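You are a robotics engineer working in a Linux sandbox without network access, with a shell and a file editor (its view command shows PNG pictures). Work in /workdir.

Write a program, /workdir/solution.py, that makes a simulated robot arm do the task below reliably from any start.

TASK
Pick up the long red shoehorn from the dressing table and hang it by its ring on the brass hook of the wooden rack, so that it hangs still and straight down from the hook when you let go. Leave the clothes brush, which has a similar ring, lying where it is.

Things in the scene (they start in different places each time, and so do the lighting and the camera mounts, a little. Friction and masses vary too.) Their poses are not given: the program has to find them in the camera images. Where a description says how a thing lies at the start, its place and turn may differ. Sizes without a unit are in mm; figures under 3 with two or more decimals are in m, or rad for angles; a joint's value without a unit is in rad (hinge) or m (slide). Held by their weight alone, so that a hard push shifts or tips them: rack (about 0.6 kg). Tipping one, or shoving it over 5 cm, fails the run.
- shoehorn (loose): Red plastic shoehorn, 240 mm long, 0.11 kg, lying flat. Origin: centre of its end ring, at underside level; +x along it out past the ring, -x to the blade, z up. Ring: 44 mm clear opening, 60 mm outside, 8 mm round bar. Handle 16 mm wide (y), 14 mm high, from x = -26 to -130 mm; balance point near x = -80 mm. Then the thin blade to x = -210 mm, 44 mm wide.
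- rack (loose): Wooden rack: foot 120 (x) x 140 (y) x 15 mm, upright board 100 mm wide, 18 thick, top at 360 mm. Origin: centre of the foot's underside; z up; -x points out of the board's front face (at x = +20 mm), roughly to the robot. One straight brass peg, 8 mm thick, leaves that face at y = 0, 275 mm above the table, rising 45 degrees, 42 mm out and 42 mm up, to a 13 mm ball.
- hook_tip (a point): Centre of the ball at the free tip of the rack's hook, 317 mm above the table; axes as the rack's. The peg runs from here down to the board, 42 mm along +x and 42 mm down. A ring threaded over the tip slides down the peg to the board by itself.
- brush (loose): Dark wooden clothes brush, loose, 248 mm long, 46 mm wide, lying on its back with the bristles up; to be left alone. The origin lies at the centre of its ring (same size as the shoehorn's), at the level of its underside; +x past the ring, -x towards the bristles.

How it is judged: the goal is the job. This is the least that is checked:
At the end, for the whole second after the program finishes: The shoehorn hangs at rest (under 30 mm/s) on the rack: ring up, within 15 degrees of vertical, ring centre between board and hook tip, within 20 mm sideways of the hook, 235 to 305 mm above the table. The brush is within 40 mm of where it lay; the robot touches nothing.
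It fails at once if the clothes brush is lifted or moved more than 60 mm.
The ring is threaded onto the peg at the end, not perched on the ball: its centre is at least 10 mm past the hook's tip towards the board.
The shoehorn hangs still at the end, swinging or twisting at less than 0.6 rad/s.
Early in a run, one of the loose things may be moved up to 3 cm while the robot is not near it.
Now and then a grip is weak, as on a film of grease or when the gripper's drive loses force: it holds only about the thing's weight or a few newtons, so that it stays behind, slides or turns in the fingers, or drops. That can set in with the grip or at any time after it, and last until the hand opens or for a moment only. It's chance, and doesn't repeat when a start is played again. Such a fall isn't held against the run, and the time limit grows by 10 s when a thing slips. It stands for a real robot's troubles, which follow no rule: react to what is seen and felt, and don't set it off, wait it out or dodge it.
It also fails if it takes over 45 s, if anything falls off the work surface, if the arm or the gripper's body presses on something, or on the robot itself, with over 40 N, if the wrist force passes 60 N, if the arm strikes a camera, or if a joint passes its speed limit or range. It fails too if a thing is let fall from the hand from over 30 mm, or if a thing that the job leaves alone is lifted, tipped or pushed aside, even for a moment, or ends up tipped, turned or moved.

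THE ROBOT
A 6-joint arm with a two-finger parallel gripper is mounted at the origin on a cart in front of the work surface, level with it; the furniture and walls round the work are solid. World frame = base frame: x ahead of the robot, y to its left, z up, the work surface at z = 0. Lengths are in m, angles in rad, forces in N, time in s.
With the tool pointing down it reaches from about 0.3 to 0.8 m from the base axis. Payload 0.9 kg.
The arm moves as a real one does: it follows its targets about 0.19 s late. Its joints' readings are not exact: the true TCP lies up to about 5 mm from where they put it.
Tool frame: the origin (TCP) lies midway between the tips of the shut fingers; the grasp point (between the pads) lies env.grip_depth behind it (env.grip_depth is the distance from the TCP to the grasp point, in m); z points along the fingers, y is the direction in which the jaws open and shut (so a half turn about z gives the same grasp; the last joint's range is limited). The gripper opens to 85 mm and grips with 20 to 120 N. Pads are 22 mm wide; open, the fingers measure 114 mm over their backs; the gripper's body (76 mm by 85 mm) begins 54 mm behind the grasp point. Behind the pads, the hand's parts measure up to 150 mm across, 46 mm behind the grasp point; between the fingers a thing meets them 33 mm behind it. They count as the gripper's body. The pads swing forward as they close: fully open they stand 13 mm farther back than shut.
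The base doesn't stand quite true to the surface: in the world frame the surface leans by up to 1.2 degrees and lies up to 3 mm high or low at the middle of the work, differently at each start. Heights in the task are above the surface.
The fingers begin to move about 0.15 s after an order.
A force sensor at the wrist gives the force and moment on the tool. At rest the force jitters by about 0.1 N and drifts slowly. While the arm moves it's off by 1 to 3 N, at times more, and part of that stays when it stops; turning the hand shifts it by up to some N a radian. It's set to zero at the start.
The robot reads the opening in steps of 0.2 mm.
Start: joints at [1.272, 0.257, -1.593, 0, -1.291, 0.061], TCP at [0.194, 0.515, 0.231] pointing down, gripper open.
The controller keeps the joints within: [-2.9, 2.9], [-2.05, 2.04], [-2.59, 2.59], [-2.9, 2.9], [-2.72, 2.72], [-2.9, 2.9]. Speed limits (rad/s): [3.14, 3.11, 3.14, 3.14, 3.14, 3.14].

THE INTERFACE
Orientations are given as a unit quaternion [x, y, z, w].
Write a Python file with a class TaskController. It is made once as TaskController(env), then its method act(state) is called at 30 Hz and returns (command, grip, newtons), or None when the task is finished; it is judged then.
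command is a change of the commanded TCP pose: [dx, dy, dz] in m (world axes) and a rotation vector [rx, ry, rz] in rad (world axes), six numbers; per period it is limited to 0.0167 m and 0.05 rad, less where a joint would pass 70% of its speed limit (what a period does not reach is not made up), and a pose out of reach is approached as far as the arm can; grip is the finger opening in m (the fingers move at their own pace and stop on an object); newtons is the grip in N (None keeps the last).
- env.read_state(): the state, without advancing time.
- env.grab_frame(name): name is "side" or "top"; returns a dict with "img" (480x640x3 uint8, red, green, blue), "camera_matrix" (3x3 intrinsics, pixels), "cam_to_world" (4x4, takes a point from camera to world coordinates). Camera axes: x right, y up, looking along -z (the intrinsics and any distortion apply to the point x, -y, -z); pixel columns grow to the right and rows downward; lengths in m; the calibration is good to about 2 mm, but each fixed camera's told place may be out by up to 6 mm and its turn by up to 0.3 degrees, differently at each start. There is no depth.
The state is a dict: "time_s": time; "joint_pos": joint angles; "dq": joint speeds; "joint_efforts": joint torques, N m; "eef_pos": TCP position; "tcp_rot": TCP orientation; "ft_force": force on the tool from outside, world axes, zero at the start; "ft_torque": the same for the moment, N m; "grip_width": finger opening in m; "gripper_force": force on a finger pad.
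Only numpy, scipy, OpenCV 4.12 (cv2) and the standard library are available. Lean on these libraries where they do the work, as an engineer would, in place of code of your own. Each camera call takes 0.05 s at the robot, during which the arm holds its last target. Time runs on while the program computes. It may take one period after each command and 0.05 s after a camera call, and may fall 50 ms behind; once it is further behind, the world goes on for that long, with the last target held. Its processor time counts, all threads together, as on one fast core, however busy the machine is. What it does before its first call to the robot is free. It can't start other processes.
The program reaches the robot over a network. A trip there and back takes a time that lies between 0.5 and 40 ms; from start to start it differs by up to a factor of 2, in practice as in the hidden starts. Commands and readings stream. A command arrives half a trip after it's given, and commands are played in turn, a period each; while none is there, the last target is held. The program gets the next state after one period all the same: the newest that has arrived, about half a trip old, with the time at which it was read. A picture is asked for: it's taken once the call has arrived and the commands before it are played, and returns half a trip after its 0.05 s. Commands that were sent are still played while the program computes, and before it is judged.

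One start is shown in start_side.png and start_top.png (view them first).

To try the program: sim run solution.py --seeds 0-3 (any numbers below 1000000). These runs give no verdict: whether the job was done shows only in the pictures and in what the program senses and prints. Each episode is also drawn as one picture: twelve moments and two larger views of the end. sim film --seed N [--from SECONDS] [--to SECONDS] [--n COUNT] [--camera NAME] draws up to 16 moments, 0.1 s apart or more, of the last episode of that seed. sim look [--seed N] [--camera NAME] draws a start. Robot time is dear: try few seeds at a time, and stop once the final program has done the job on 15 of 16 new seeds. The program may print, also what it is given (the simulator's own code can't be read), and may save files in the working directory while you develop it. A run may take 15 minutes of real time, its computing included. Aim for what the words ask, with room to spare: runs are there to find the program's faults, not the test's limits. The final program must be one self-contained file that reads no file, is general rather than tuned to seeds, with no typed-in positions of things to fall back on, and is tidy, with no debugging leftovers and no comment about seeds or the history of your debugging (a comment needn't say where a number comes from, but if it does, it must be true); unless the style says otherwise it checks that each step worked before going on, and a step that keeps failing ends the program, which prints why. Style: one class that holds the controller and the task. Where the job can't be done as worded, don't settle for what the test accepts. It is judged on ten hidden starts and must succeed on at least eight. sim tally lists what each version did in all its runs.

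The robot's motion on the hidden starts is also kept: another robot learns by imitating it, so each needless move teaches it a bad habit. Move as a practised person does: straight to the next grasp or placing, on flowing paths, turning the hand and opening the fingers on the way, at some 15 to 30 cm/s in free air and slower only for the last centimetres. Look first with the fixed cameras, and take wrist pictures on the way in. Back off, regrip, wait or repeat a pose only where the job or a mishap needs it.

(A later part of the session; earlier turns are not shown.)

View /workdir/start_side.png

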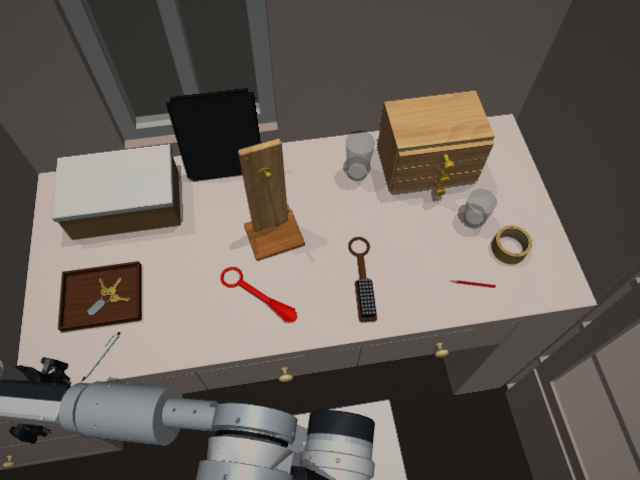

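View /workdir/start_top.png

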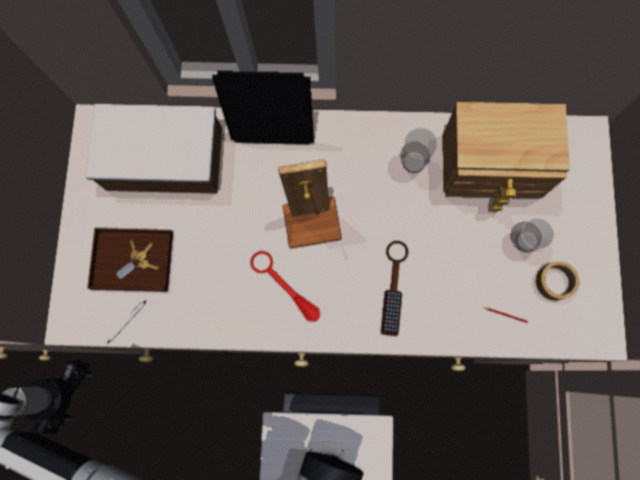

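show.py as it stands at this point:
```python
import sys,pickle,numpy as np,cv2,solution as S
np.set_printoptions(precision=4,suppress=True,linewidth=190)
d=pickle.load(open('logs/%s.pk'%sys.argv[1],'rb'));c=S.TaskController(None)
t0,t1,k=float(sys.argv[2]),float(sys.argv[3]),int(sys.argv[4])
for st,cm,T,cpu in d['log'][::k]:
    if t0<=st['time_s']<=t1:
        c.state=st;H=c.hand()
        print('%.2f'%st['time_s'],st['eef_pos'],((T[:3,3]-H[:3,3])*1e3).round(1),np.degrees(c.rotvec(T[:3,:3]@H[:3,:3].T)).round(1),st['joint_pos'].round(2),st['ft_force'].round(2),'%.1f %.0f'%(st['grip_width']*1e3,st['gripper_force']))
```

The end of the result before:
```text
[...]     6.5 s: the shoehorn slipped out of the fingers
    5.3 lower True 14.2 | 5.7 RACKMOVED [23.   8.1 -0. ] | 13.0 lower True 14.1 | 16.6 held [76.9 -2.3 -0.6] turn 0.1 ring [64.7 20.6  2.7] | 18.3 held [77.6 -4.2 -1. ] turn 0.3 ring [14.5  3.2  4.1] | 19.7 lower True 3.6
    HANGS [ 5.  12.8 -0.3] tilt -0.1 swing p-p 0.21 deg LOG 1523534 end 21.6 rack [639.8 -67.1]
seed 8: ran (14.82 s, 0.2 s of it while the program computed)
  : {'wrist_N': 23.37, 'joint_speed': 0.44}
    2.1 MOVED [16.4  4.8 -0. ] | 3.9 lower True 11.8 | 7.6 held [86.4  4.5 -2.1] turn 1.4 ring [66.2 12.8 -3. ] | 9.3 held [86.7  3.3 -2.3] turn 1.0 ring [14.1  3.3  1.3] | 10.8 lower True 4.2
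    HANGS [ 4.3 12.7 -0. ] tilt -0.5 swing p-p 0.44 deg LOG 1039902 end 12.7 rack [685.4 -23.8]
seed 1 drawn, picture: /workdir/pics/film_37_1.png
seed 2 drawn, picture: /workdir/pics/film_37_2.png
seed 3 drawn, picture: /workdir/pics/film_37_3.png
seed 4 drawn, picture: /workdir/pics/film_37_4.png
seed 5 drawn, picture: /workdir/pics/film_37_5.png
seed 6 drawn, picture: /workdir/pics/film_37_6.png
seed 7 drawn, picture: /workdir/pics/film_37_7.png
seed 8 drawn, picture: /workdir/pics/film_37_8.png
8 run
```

```bash
cd /workdir; python3 show.py 1018601 6.5 8.3 2 | cut -c1-140; echo; python3 show.py 1193410 5.2 7.2 2 | cut -c1-140; python3 show.py 1196893 2.9 5 1 | cut -c1-160
```

View /workdir/pics/film_37_7.png

```text
Traceback (most recent call last):
  File "/workdir/show.py", line 8, in <module>
    print('%.2f'%st['time_s'],st['eef_pos'],((T[:3,3]-H[:3,3])*1e3).round(1),np.degrees(c.rotvec(T[:3,:3]@H[:3,:3].T)).round(1),st['joint_pos'].round(2),st['ft_force'].round(2),'%.1f %.0f'%(st['grip_width']*1e3,st['gripper_force']))
                                                                                        ^^^^^^^^
AttributeError: 'TaskController' object has no attribute 'rotvec'
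Traceback (most recent call last):
  File "/workdir/show.py", line 8, in <module>
    print('%.2f'%st['time_s'],st['eef_pos'],((T[:3,3]-H[:3,3])*1e3).round(1),np.degrees(c.rotvec(T[:3,:3]@H[:3,:3].T)).round(1),st['joint_pos'].round(2),st['ft_force'].round(2),'%.1f %.0f'%(st['grip_width']*1e3,st['gripper_force']))
                                                                                        ^^^^^^^^
AttributeError: 'TaskController' object has no attribute 'rotvec'
Traceback (most recent call last):
  File "/workdir/show.py", line 8, in <module>
    print('%.2f'%st['time_s'],st['eef_pos'],((T[:3,3]-H[:3,3])*1e3).round(1),np.degrees(c.rotvec(T[:3,:3]@H[:3,:3].T)).round(1),st['joint_pos'].round(2),st['ft_force'].round(2),'%.1f %.0f'%(st['grip_width']*1e3,st['gripper_force']))
                                                                                        ^^^^^^^^
AttributeError: 'TaskController' object has no attribute 'rotvec'
```

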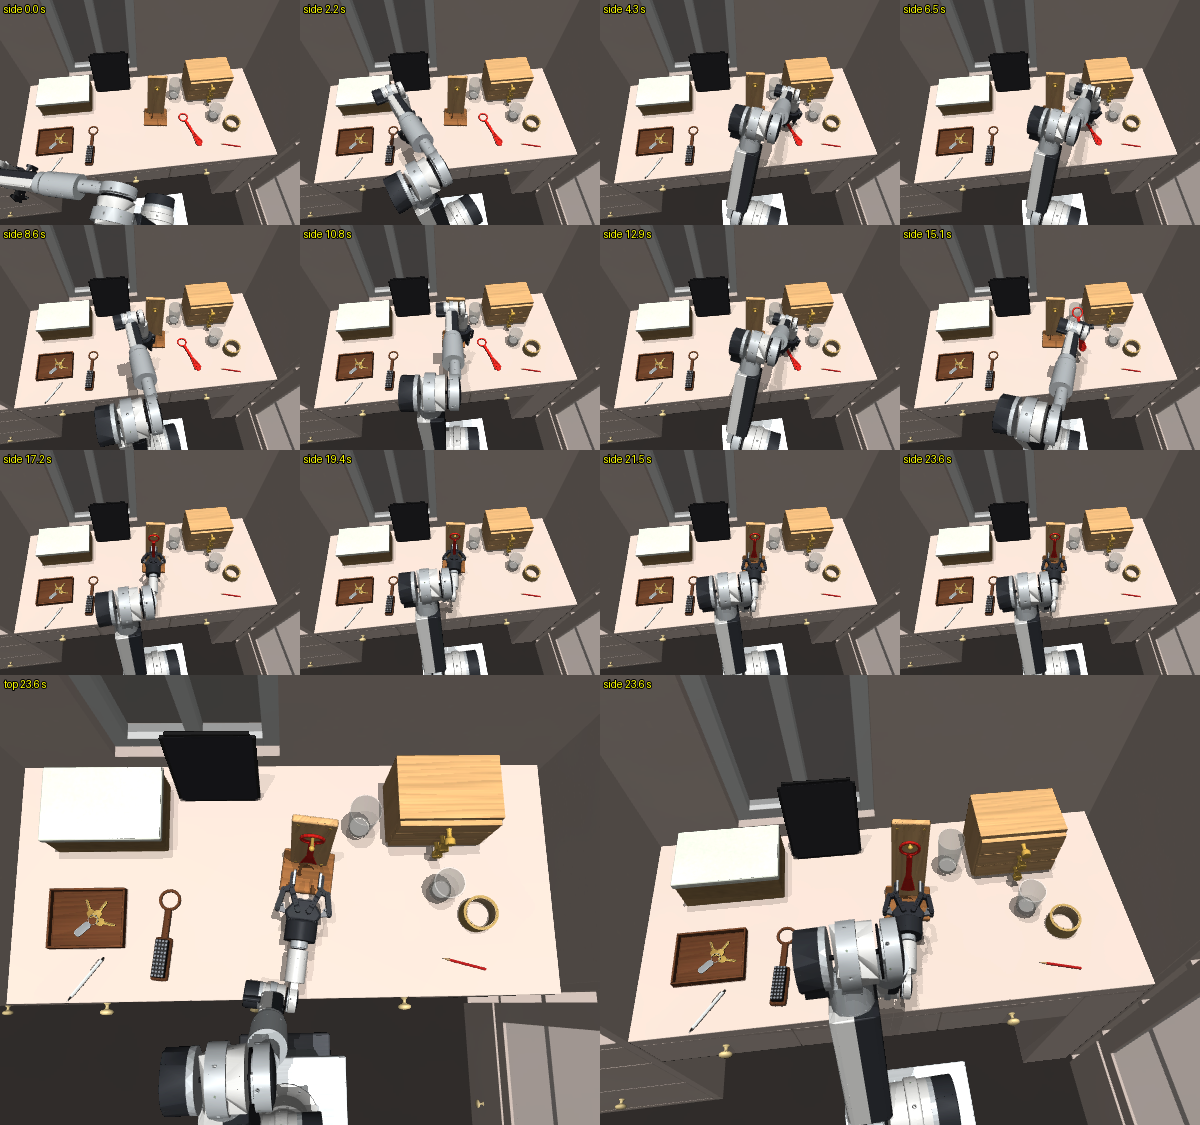

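```bash
cd /workdir; sed -i 's/c.rotvec(T\[:3,:3\]@H\[:3,:3\].T)/c.difference(T,H)[1]/' show.py; python3 show.py 1018601 6.5 8.3 2 | cut -c1-140; echo; python3 show.py 1193410 5.2 7.2 2 | cut -c1-140; python3 show.py 1196893 3.3 5 1 | cut -c1-160
```

```text
6.53 [ 0.4805 -0.3751  0.0431] [11.9  3.1 51.9] [-5.5 -4.7  0.9] [-0.61  0.57 -1.61 -0.01 -0.93 -1.26] [ 0.69 -1.26 -1.2 ] 14.1 64
6.59 [ 0.4832 -0.3756  0.0585] [17.1  5.3 51.4] [-7.2 -6.8  1.2] [-0.6   0.54 -1.62 -0.02 -0.93 -1.25] [-0.95 -0.41 -1.31] 14.1 64
6.66 [ 0.4875 -0.3753  0.074 ] [21.3  7.4 49.4] [-8.3 -8.6  1.4] [-0.59  0.5  -1.65 -0.03 -0.9  -1.24] [-0.82 -1.23 -1.26] 14.1 64
6.72 [ 0.4932 -0.3744  0.0892] [24.1  9.6 46.5] [ -8.7 -10.1   1.6] [-0.58  0.46 -1.68 -0.05 -0.86 -1.22] [-0.84 -1.49 -0.06] 14.1 64
6.79 [ 0.4999 -0.3727  0.1038] [25.6 11.6 44.1] [ -8.5 -11.3   1.6] [-0.56  0.41 -1.72 -0.07 -0.81 -1.2 ] [-1.19 -0.13 -1.82] 14.1 64
6.86 [ 0.5073 -0.3704  0.1172] [25.8 13.4 42.4] [ -8.  -12.3   1.6] [-0.55  0.37 -1.76 -0.1  -0.74 -1.17] [ 0.02  1.07 -0.95] 14.1 64
6.92 [ 0.5149 -0.3675  0.1298] [25.3 15.3 41.4] [ -7.2 -13.2   1.5] [-0.53  0.32 -1.8  -0.12 -0.67 -1.14] [-1.75  0.63 -0.88] 14.1 64
6.99 [ 0.5225 -0.3641  0.1418] [24.1 17.3 40.7] [ -6.3 -13.9   1.4] [-0.52  0.28 -1.85 -0.15 -0.59 -1.11] [-0.4  -0.04 -1.  ] 14.1 64
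7.06 [ 0.5298 -0.3602  0.1535] [22.3 19.5 39.8] [ -5.1 -14.5   1.3] [-0.51  0.25 -1.9  -0.17 -0.51 -1.07] [-0.23 -0.11 -1.28] 14.1 64
7.12 [ 0.5367 -0.3558  0.1648] [19.9 21.8 38.6] [ -3.8 -15.    1.2] [-0.5   0.21 -1.95 -0.2  -0.42 -1.04] [-0.99  1.46  0.15] 14.1 64
7.19 [ 0.5431 -0.3507  0.1759] [17.1 24.  37.3] [ -2.4 -15.4   1.1] [-0.49  0.18 -1.99 -0.22 -0.34 -1.  ] [-0.82  0.73 -1.3 ] 14.1 64
7.26 [ 0.5488 -0.3447  0.1864] [13.9 25.8 35.9] [ -0.9 -15.7   1. ] [-0.48  0.15 -2.04 -0.23 -0.25 -0.97] [-0.45 -0.82 -0.98] 14.1 64
7.33 [ 0.5532 -0.3375  0.1957] [10.9 26.9 35.2] [  0.7 -16.3   0.6] [-0.48  0.12 -2.08 -0.21 -0.17 -0.98] [-1.04 -0.31 -0.37] 14.1 64
7.39 [ 0.5556 -0.3316  0.2022] [ 9.1 29.8 36.8] [  2.2 -17.7   0.4] [-0.48  0.1  -2.1  -0.14 -0.12 -1.04] [-1.05  0.11 -1.01] 14.1 64
7.46 [ 0.5568 -0.3282  0.2067] [ 7.4 35.7 40.2] [  3.9 -20.    0.6] [-0.48  0.09 -2.11 -0.03 -0.09 -1.14] [-0.4   0.02 -0.01] 14.1 64
7.53 [ 0.5571 -0.3259  0.2089] [ 6.  43.2 45.4] [  5.7 -22.3   0.9] [-0.48  0.08 -2.11  0.1  -0.08 -1.26] [-0.37  0.03 -0.3 ] 14.1 64
7.59 [ 0.5547 -0.3244  0.2079] [ 6.4 52.2 53.5] [  7.4 -24.6   1.3] [-0.49  0.08 -2.11  0.23 -0.07 -1.39] [-0.71  0.32 -1.35] 14.1 64
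7.66 [ 0.5521 -0.3241  0.2071] [ 9.  51.9 54.3] [  7.2 -24.    1.4] [-0.5   0.07 -2.11  0.37 -0.07 -1.53] [-0.89 -0.54 -0.7 ] 14.1 64
7.72 [ 0.5497 -0.3235  0.2068] [11.3 51.3 54.7] [  6.7 -23.4   1.6] [-0.51  0.07 -2.1   0.51 -0.08 -1.66] [-0.59  0.07 -0.96] 14.1 64
7.79 [ 0.5484 -0.3232  0.2073] [12.6 51.  54.2] [  6.4 -23.    1.7] [-0.52  0.07 -2.1   0.6  -0.09 -1.75] [-0.95 -0.22 -0.54] 14.1 64
7.86 [ 0.548  -0.3229  0.2078] [13.1 50.6 53.6] [  6.4 -22.8   1.7] [-0.52  0.06 -2.1   0.65 -0.09 -1.8 ] [-0.66  0.12 -1.01] 14.1 64
7.92 [ 0.5479 -0.3225  0.208 ] [13.2 50.2 53.5] [  6.3 -22.6   1.6] [-0.52  0.06 -2.1   0.68 -0.09 -1.83] [-0.64 -0.08 -0.85] 14.1 64
7.99 [ 0.5479 -0.3221  0.2079] [13.2 49.9 53.5] [  6.3 -22.6   1.6] [-0.53  0.06 -2.1   0.69 -0.1  -1.85] [-0.35  0.09 -0.63] 14.1 64
8.06 [ 0.548  -0.3219  0.2079] [13.1 49.7 53.5] [  6.3 -22.6   1.6] [-0.53  0.06 -2.1   0.7  -0.1  -1.86] [-0.64  0.29 -0.76] 14.1 64
8.12 [ 0.5481 -0.3219  0.208 ] [12.9 49.6 53.4] [  6.3 -22.5   1.6] [-0.53  0.06 -2.1   0.71 -0.1  -1.86] [-0.23  0.03 -0.84] 14.1 64

5.20 [0.4641 0.2822 0.095 ] [ 15.1 -17.3  37.8] [  6.8  -6.5 -12.3] [ 0.61  0.31 -1.86  0.   -0.85 -2.74] [ 0.61  0.3  -1.89] 14.8 49
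5.27 [0.4685 0.2776 0.1074] [ 15.5 -17.8  34.2] [  7.5  -6.6 -12.8] [ 0.59  0.26 -1.89  0.01 -0.82 -2.7 ] [ 1.59 -0.08 -0.36] 15.7 10
5.33 [0.473  0.2726 0.1182] [ 15.8 -17.9  31.9] [  8.   -6.7 -13.1] [ 0.58  0.22 -1.92  0.01 -0.79 -2.65] [ 0.69 -0.57 -0.67] 13.7 63
5.40 [0.4776 0.2676 0.1278] [ 15.9 -17.9  30.3] [  8.5  -6.7 -13.2] [ 0.57  0.19 -1.95  0.01 -0.75 -2.59] [ 0.18 -0.1  -1.35] 13.7 63
5.47 [0.4822 0.2625 0.1368] [ 15.7 -18.1  28.8] [  9.   -6.6 -13.1] [ 0.56  0.15 -1.98  0.01 -0.7  -2.54] [-0.13 -0.41 -1.69] 13.7 63
5.53 [0.4868 0.2574 0.1452] [ 15.5 -18.4  27.2] [  9.4  -6.6 -13.1] [ 0.54  0.12 -2.01  0.01 -0.65 -2.48] [ 0.7   0.19 -2.15] 13.7 63
5.60 [0.4914 0.2523 0.1531] [ 15.1 -18.9  25.5] [  9.9  -6.5 -12.9] [ 0.53  0.08 -2.04  0.01 -0.6  -2.43] [ 1.27  0.48 -0.91] 13.7 63
5.67 [0.4958 0.2471 0.1606] [ 14.5 -19.6  23.5] [ 10.3  -6.4 -12.7] [ 0.52  0.05 -2.07  0.01 -0.55 -2.37] [ 0.98 -0.56 -0.45] 13.7 63
5.73 [0.5001 0.2418 0.1675] [ 13.7 -20.4  21.2] [ 10.7  -6.3 -12.5] [ 0.51  0.02 -2.1   0.01 -0.5  -2.31] [ 1.59 -0.52 -0.05] 13.7 63
5.80 [0.5043 0.2364 0.1738] [ 12.8 -21.   18.7] [ 11.1  -6.1 -12.2] [ 0.5  -0.   -2.14  0.01 -0.44 -2.25] [ 1.04 -0.04  0.08] 13.7 63
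5.87 [0.5082 0.2307 0.1794] [ 11.6 -21.4  16. ] [ 11.6  -5.8 -12. ] [ 0.48 -0.03 -2.17  0.01 -0.38 -2.19] [ 0.03 -0.58 -1.31] 13.7 63
5.93 [0.5118 0.2248 0.1843] [ 10.3 -21.4  13.3] [ 12.1  -5.3 -11.7] [ 0.47 -0.05 -2.2   0.01 -0.31 -2.13] [ 0.22 -0.64 -1.6 ] 13.7 63
6.00 [0.5151 0.219  0.1884] [  9.  -21.4  10.7] [ 12.6  -4.7 -11.5] [ 0.46 -0.07 -2.24  0.02 -0.25 -2.08] [ 0.24 -0.99 -1.1 ] 13.7 63
6.07 [0.5176 0.2137 0.1915] [  7.9 -21.6   8.7] [ 13.1  -4.2 -11.4] [ 0.45 -0.08 -2.27  0.04 -0.18 -2.04] [ 0.91 -0.2  -1.31] 13.7 63
6.13 [0.5189 0.209  0.1934] [  7.7 -22.5   7.5] [ 13.9  -3.8 -11.6] [ 0.43 -0.09 -2.29  0.11 -0.13 -2.05] [ 0.33 -0.14 -2.13] 13.7 63
6.20 [0.5198 0.2049 0.1945] [  7.6 -24.1   7. ] [ 15.5  -3.6 -12.5] [ 0.42 -0.1  -2.3   0.2  -0.1  -2.11] [ 0.36  0.5  -1.02] 13.7 63
6.27 [0.5207 0.2014 0.1952] [  7.6 -26.2   6.9] [ 17.5  -3.5 -13.5] [ 0.41 -0.1  -2.3   0.32 -0.08 -2.2 ] [ 0.05 -0.38 -1.35] 13.7 63
6.33 [0.5204 0.1976 0.194 ] [  9.1 -28.4   8.8] [ 19.6  -3.5 -14.5] [ 0.4  -0.11 -2.3   0.46 -0.08 -2.32] [-0.2  -0.02 -1.03] 13.7 63
6.40 [0.5195 0.1937 0.1918] [ 10.  -24.5  11. ] [ 18.6  -3.5 -13.6] [ 0.38 -0.11 -2.3   0.6  -0.08 -2.45] [ 0.44 -0.37 -1.61] 13.7 63
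6.47 [0.5193 0.1903 0.1907] [ 10.2 -21.   12. ] [ 17.6  -3.5 -12.6] [ 0.36 -0.11 -2.3   0.73 -0.08 -2.57] [-0.21 -0.8  -2.28] 13.7 63
6.53 [0.5196 0.188  0.1909] [  9.9 -18.8  11.9] [ 16.8  -3.5 -11.9] [ 0.34 -0.11 -2.3   0.82 -0.09 -2.65] [ 0.65 -0.25 -1.54] 13.7 63
6.60 [0.5199 0.187  0.1913] [  9.5 -17.8  11.5] [ 16.4  -3.5 -11.6] [ 0.34 -0.11 -2.3   0.87 -0.09 -2.7 ] [ 0.34 -0.04 -1.18] 13.7 63
6.67 [0.52   0.1868 0.1915] [  9.5 -17.5  11.2] [ 16.2  -3.4 -11.4] [ 0.33 -0.11 -2.3   0.9  -0.09 -2.73] [ 0.41 -0.29 -1.26] 13.7 63
6.73 [0.52   0.1869 0.1916] [  9.5 -17.6  11.2] [ 16.2  -3.4 -11.4] [ 0.33 -0.11 -2.3   0.92 -0.09 -2.74] [ 0.45  0.01 -1.43] 13.7 63
6.80 [0.52   0.1871 0.1917] [  9.5 -17.8  11. ] [ 16.1  -3.3 -11.4] [ 0.33 -0.11 -2.3   0.92 -0.09 -2.75] [ 0.39  0.05 -1.33] 13.7 63
6.87 [0.5201 0.1873 0.1919] [  9.4 -18.   10.9] [ 16.1  -3.3 -11.4] [ 0.33 -0.11 -2.29  0.93 -0.09 -2.75] [ 0.47 -0.2  -1.29] 13.7 63
7.17 [0.5203 0.1874 0.1921] [  9.2 -18.2  10.6] [ 16.1  -3.3 -11.4] [ 0.33 -0.11 -2.29  0.93 -0.09 -2.76] [ 0.48 -0.16 -1.28] 13.7 63
3.32 [0.4778 0.1009 0.0113] [-0.1 -0.7 -3.9] [ 0.1 -0.  -0.2] [ 0.28  0.4  -1.95 -0.   -0.78 -0.86] [ 0.07 -0.02  0.13] 54.0 0
3.35 [0.4778 0.1008 0.0104] [-0.1 -0.7 -3.6] [ 0.1 -0.  -0.2] [ 0.28  0.41 -1.96 -0.   -0.78 -0.86] [0.06 0.24 0.28] 54.0 0
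3.38 [0.4778 0.1008 0.0096] [-0.  -0.7 -3.4] [ 0.1 -0.  -0.3] [ 0.28  0.41 -1.96 -0.   -0.78 -0.86] [-0.15 -0.14  0.1 ] 54.0 0
3.42 [0.4777 0.1008 0.0088] [ 0.  -0.7 -3.2] [ 0.2 -0.1 -0.3] [ 0.28  0.41 -1.96 -0.   -0.78 -0.86] [-0.19  0.2   0.42] 54.0 0
3.45 [0.4777 0.1008 0.0081] [ 0.  -0.6 -3. ] [ 0.2 -0.1 -0.3] [ 0.28  0.41 -1.96 -0.   -0.78 -0.86] [-0.09  0.09  0.4 ] 54.0 0
3.48 [0.4777 0.1007 0.0073] [ 0.1 -0.6 -2.9] [ 0.2 -0.1 -0.3] [ 0.28  0.41 -1.96 -0.   -0.78 -0.86] [-0.02  0.02  0.16] 54.0 0
3.52 [0.4776 0.1007 0.0066] [ 0.1 -0.6 -2.8] [ 0.2 -0.1 -0.3] [ 0.28  0.41 -1.96 -0.   -0.77 -0.86] [ 0.25 -0.31 -0.22] 54.0 0
3.55 [0.4776 0.1007 0.0059] [ 0.2 -0.6 -2.7] [ 0.2 -0.1 -0.3] [ 0.28  0.41 -1.96 -0.   -0.77 -0.86] [ 0.02 -0.45 -0.16] 54.0 0
3.58 [0.4775 0.1007 0.0052] [ 0.2 -0.5 -2.6] [ 0.2 -0.1 -0.3] [ 0.28  0.42 -1.96 -0.   -0.77 -0.86] [-0.19 -0.24  0.28] 54.0 0
3.62 [0.4775 0.1007 0.0045] [ 0.2 -0.5 -2.5] [ 0.2 -0.1 -0.3] [ 0.28  0.42 -1.96 -0.   -0.77 -0.86] [-0.17 -0.16  0.22] 54.0 0
3.65 [0.4775 0.1006 0.0039] [ 0.3 -0.5 -2.4] [ 0.2 -0.1 -0.3] [ 0.28  0.42 -1.96 -0.   -0.77 -0.86] [-0.24 -0.16 -0.06] 54.0 0
3.68 [0.4775 0.1006 0.0032] [ 0.3 -0.5 -2.4] [ 0.2 -0.1 -0.3] [ 0.28  0.42 -1.96 -0.   -0.77 -0.86] [-0.44  0.06 -0.03] 54.0 0
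3.72 [0.4775 0.1006 0.0026] [ 0.3 -0.5 -2.4] [ 0.2 -0.1 -0.3] [ 0.28  0.42 -1.96 -0.   -0.77 -0.86] [-0.33  0.06 -0.05] 54.0 0
3.75 [0.4774 0.1006 0.0019] [ 0.3 -0.5 -2.3] [ 0.2 -0.1 -0.3] [ 0.28  0.42 -1.96 -0.   -0.76 -0.86] [-0.2  -0.22  0.04] 54.0 0
3.78 [0.4774 0.1006 0.0013] [ 0.3 -0.5 -2.3] [ 0.2 -0.1 -0.3] [ 0.28  0.42 -1.96 -0.   -0.76 -0.86] [-0.38  0.08  0.15] 54.0 0
3.82 [0.4774 0.1006 0.0007] [ 0.3 -0.5 -2.3] [ 0.2 -0.1 -0.3] [ 0.28  0.42 -1.96 -0.   -0.76 -0.86] [-0.11 -0.28  0.15] 54.0 0
3.85 [0.4774 0.1006 0.0003] [ 0.3 -0.5  7. ] [ 0.2 -0.1 -0.3] [ 0.28  0.43 -1.96 -0.   -0.76 -0.86] [-3.28 -0.01 19.19] 54.0 9
3.88 [0.4774 0.1006 0.0002] [ 0.3 -0.5  7.1] [ 0.2 -0.1 -0.3] [ 0.28  0.43 -1.96 -0.   -0.76 -0.86] [-4.4   0.9  30.68] 54.0 15
3.92 [0.4774 0.1006 0.0002] [ 0.3 -0.5  7.1] [ 0.2 -0.1 -0.3] [ 0.28  0.43 -1.96 -0.   -0.76 -0.86] [-4.33  0.9  30.76] 54.0 15
3.95 [0.4774 0.1006 0.0002] [ 0.3 -0.5  7.1] [ 0.2 -0.1 -0.3] [ 0.28  0.43 -1.96 -0.   -0.76 -0.86] [-4.43  0.84 30.71] 54.0 15
3.98 [0.4774 0.1006 0.0002] [ 0.3 -0.5  7.1] [ 0.2 -0.1 -0.3] [ 0.28  0.43 -1.96 -0.   -0.76 -0.86] [-3.72  0.94 27.42] 54.0 14
4.02 [0.4774 0.1006 0.0004] [ 0.3 -0.5  6.9] [ 0.2 -0.1 -0.3] [ 0.28  0.43 -1.96 -0.   -0.76 -0.86] [-1.31  0.59 12.09] 54.0 6
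4.05 [0.4774 0.1006 0.0005] [ 0.3 -0.5  6.8] [ 0.2 -0.1 -0.3] [ 0.28  0.42 -1.96 -0.   -0.76 -0.86] [-0.27  0.24  1.06] 54.0 1
4.22 [0.4734 0.101  0.0022] [ 4.3 -0.9  5.1] [ 0.1 -0.8 -0. ] [ 0.28  0.42 -1.96  0.   -0.78 -0.86] [-19.24  17.21  21.77] 41.0 11
4.25 [0.4729 0.1009 0.0028] [ 4.8 -0.8  4.5] [ 0.1 -0.9 -0. ] [ 0.28  0.42 -1.96  0.   -0.78 -0.86] [-18.69  10.85  21.41] 36.1 10
4.28 [0.4724 0.1007 0.0033] [ 5.4 -0.6  4.1] [ 0.2 -0.9 -0. ] [ 0.28  0.42 -1.96  0.   -0.78 -0.86] [-17.74  11.54  25.53] 31.0 13
4.32 [0.4724 0.1007 0.0036] [ 5.3 -0.6  3.7] [ 0.2 -0.9 -0. ] [ 0.28  0.42 -1.96  0.   -0.78 -0.86] [-18.94   8.59  28.55] 26.0 14
4.35 [0.4726 0.1007 0.0039] [ 5.2 -0.6  3.4] [ 0.1 -0.9 -0. ] [ 0.28  0.42 -1.96  0.   -0.78 -0.86] [-17.56   6.78  28.77] 21.1 16
4.38 [0.4726 0.1007 0.004 ] [ 5.1 -0.6  3.3] [ 0.1 -0.9 -0. ] [ 0.28  0.42 -1.96  0.   -0.78 -0.86] [-17.81   8.36  29.8 ] 16.0 15
4.42 [0.4727 0.1007 0.0042] [ 5.1 -0.6  3.1] [ 0.2 -0.9 -0.1] [ 0.28  0.42 -1.96  0.   -0.78 -0.86] [-16.5    8.88  27.57] 14.4 62
4.45 [0.4726 0.1007 0.0042] [ 5.1 -0.6  3.1] [ 0.2 -0.9 -0.1] [ 0.28  0.42 -1.96  0.   -0.78 -0.86] [-15.39   8.88  22.5 ] 14.4 61
4.48 [0.4726 0.1007 0.0042] [ 5.1 -0.6  3.4] [ 0.2 -0.9 -0.1] [ 0.28  0.42 -1.96  0.   -0.78 -0.86] [-15.62   8.82  22.93] 14.4 61
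4.52 [0.4726 0.1007 0.0042] [ 5.2 -0.6  4.1] [ 0.2 -0.9 -0.1] [ 0.28  0.42 -1.96  0.   -0.78 -0.86] [-15.58   8.8   22.94] 14.4 61
4.55 [0.4726 0.1007 0.0042] [ 5.3 -0.6  5.3] [ 0.2 -0.9 -0.1] [ 0.28  0.42 -1.96  0.   -0.78 -0.86] [-15.6    8.78  23.08] 14.4 61
4.58 [0.4726 0.1007 0.0042] [ 5.4 -0.5  7.1] [ 0.2 -0.9 -0. ] [ 0.28  0.42 -1.96  0.   -0.78 -0.86] [-15.45   8.87  23.13] 14.4 61
4.62 [0.4726 0.1007 0.0042] [ 5.6 -0.5  9.7] [ 0.2 -0.9 -0. ] [ 0.28  0.42 -1.96  0.   -0.78 -0.86] [-15.57   8.78  23.05] 14.4 61
4.65 [0.4726 0.1007 0.0043] [ 5.9 -0.4 13.1] [ 0.2 -1.  -0. ] [ 0.28  0.42 -1.96  0.   -0.78 -0.86] [-14.84   8.81  19.08] 14.4 60
4.68 [0.4728 0.1007 0.0043] [ 6.2 -0.3 17.2] [ 0.2 -1.  -0. ] [ 0.28  0.42 -1.96  0.   -0.78 -0.86] [-8.23  4.03  5.1 ] 14.4 59
4.72 [0.4742 0.1001 0.0047] [ 5.4  0.4 22. ] [ 0.3 -0.9 -0.1] [ 0.28  0.42 -1.96 -0.   -0.78 -0.86] [ 0.31  0.31 -1.45] 14.4 59
4.75 [0.4748 0.0997 0.0053] [ 5.5  0.9 27.3] [ 0.4 -1.  -0.1] [ 0.28  0.41 -1.96 -0.   -0.78 -0.86] [-0.56 -0.55 -1.83] 14.4 59
4.78 [0.4753 0.0998 0.0065] [ 6.   0.9 32.8] [ 0.5 -1.2 -0. ] [ 0.28  0.41 -1.96 -0.   -0.78 -0.86] [ 0.67  0.1  -1.63] 14.4 59
4.82 [0.4751 0.0997 0.0084] [ 7.4  1.1 38.2] [ 0.6 -1.7  0.1] [ 0.28  0.41 -1.96 -0.   -0.78 -0.86] [ 0.41  0.32 -1.99] 14.4 59
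4.85 [0.4748 0.0996 0.0112] [ 9.3  1.3 43.3] [ 0.7 -2.3  0.3] [ 0.28  0.4  -1.96 -0.   -0.79 -0.86] [-0.4   0.07 -2.48] 14.4 59
4.88 [0.4751 0.0996 0.0151] [10.8  1.4 47.8] [ 0.8 -3.   0.5] [ 0.28  0.4  -1.96 -0.   -0.8  -0.86] [-0.02  0.34 -2.78] 14.4 59
4.92 [0.476  0.0999 0.02  ] [12.1  1.3 51.5] [ 1.  -3.7  0.8] [ 0.28  0.39 -1.96 -0.   -0.8  -0.86] [ 0.22  0.29 -2.62] 14.4 59
4.95 [0.4774 0.1002 0.0259] [13.3  1.2 54.4] [ 1.1 -4.6  1.1] [ 0.28  0.38 -1.95 -0.   -0.81 -0.86] [-0.41  0.47 -2.  ] 14.4 59
4.98 [0.4792 0.1005 0.0324] [14.5  1.1 56.5] [ 1.3 -5.5  1.4] [ 0.28  0.36 -1.95 -0.   -0.82 -0.87] [ 0.3  -0.15 -2.62] 14.4 59
```

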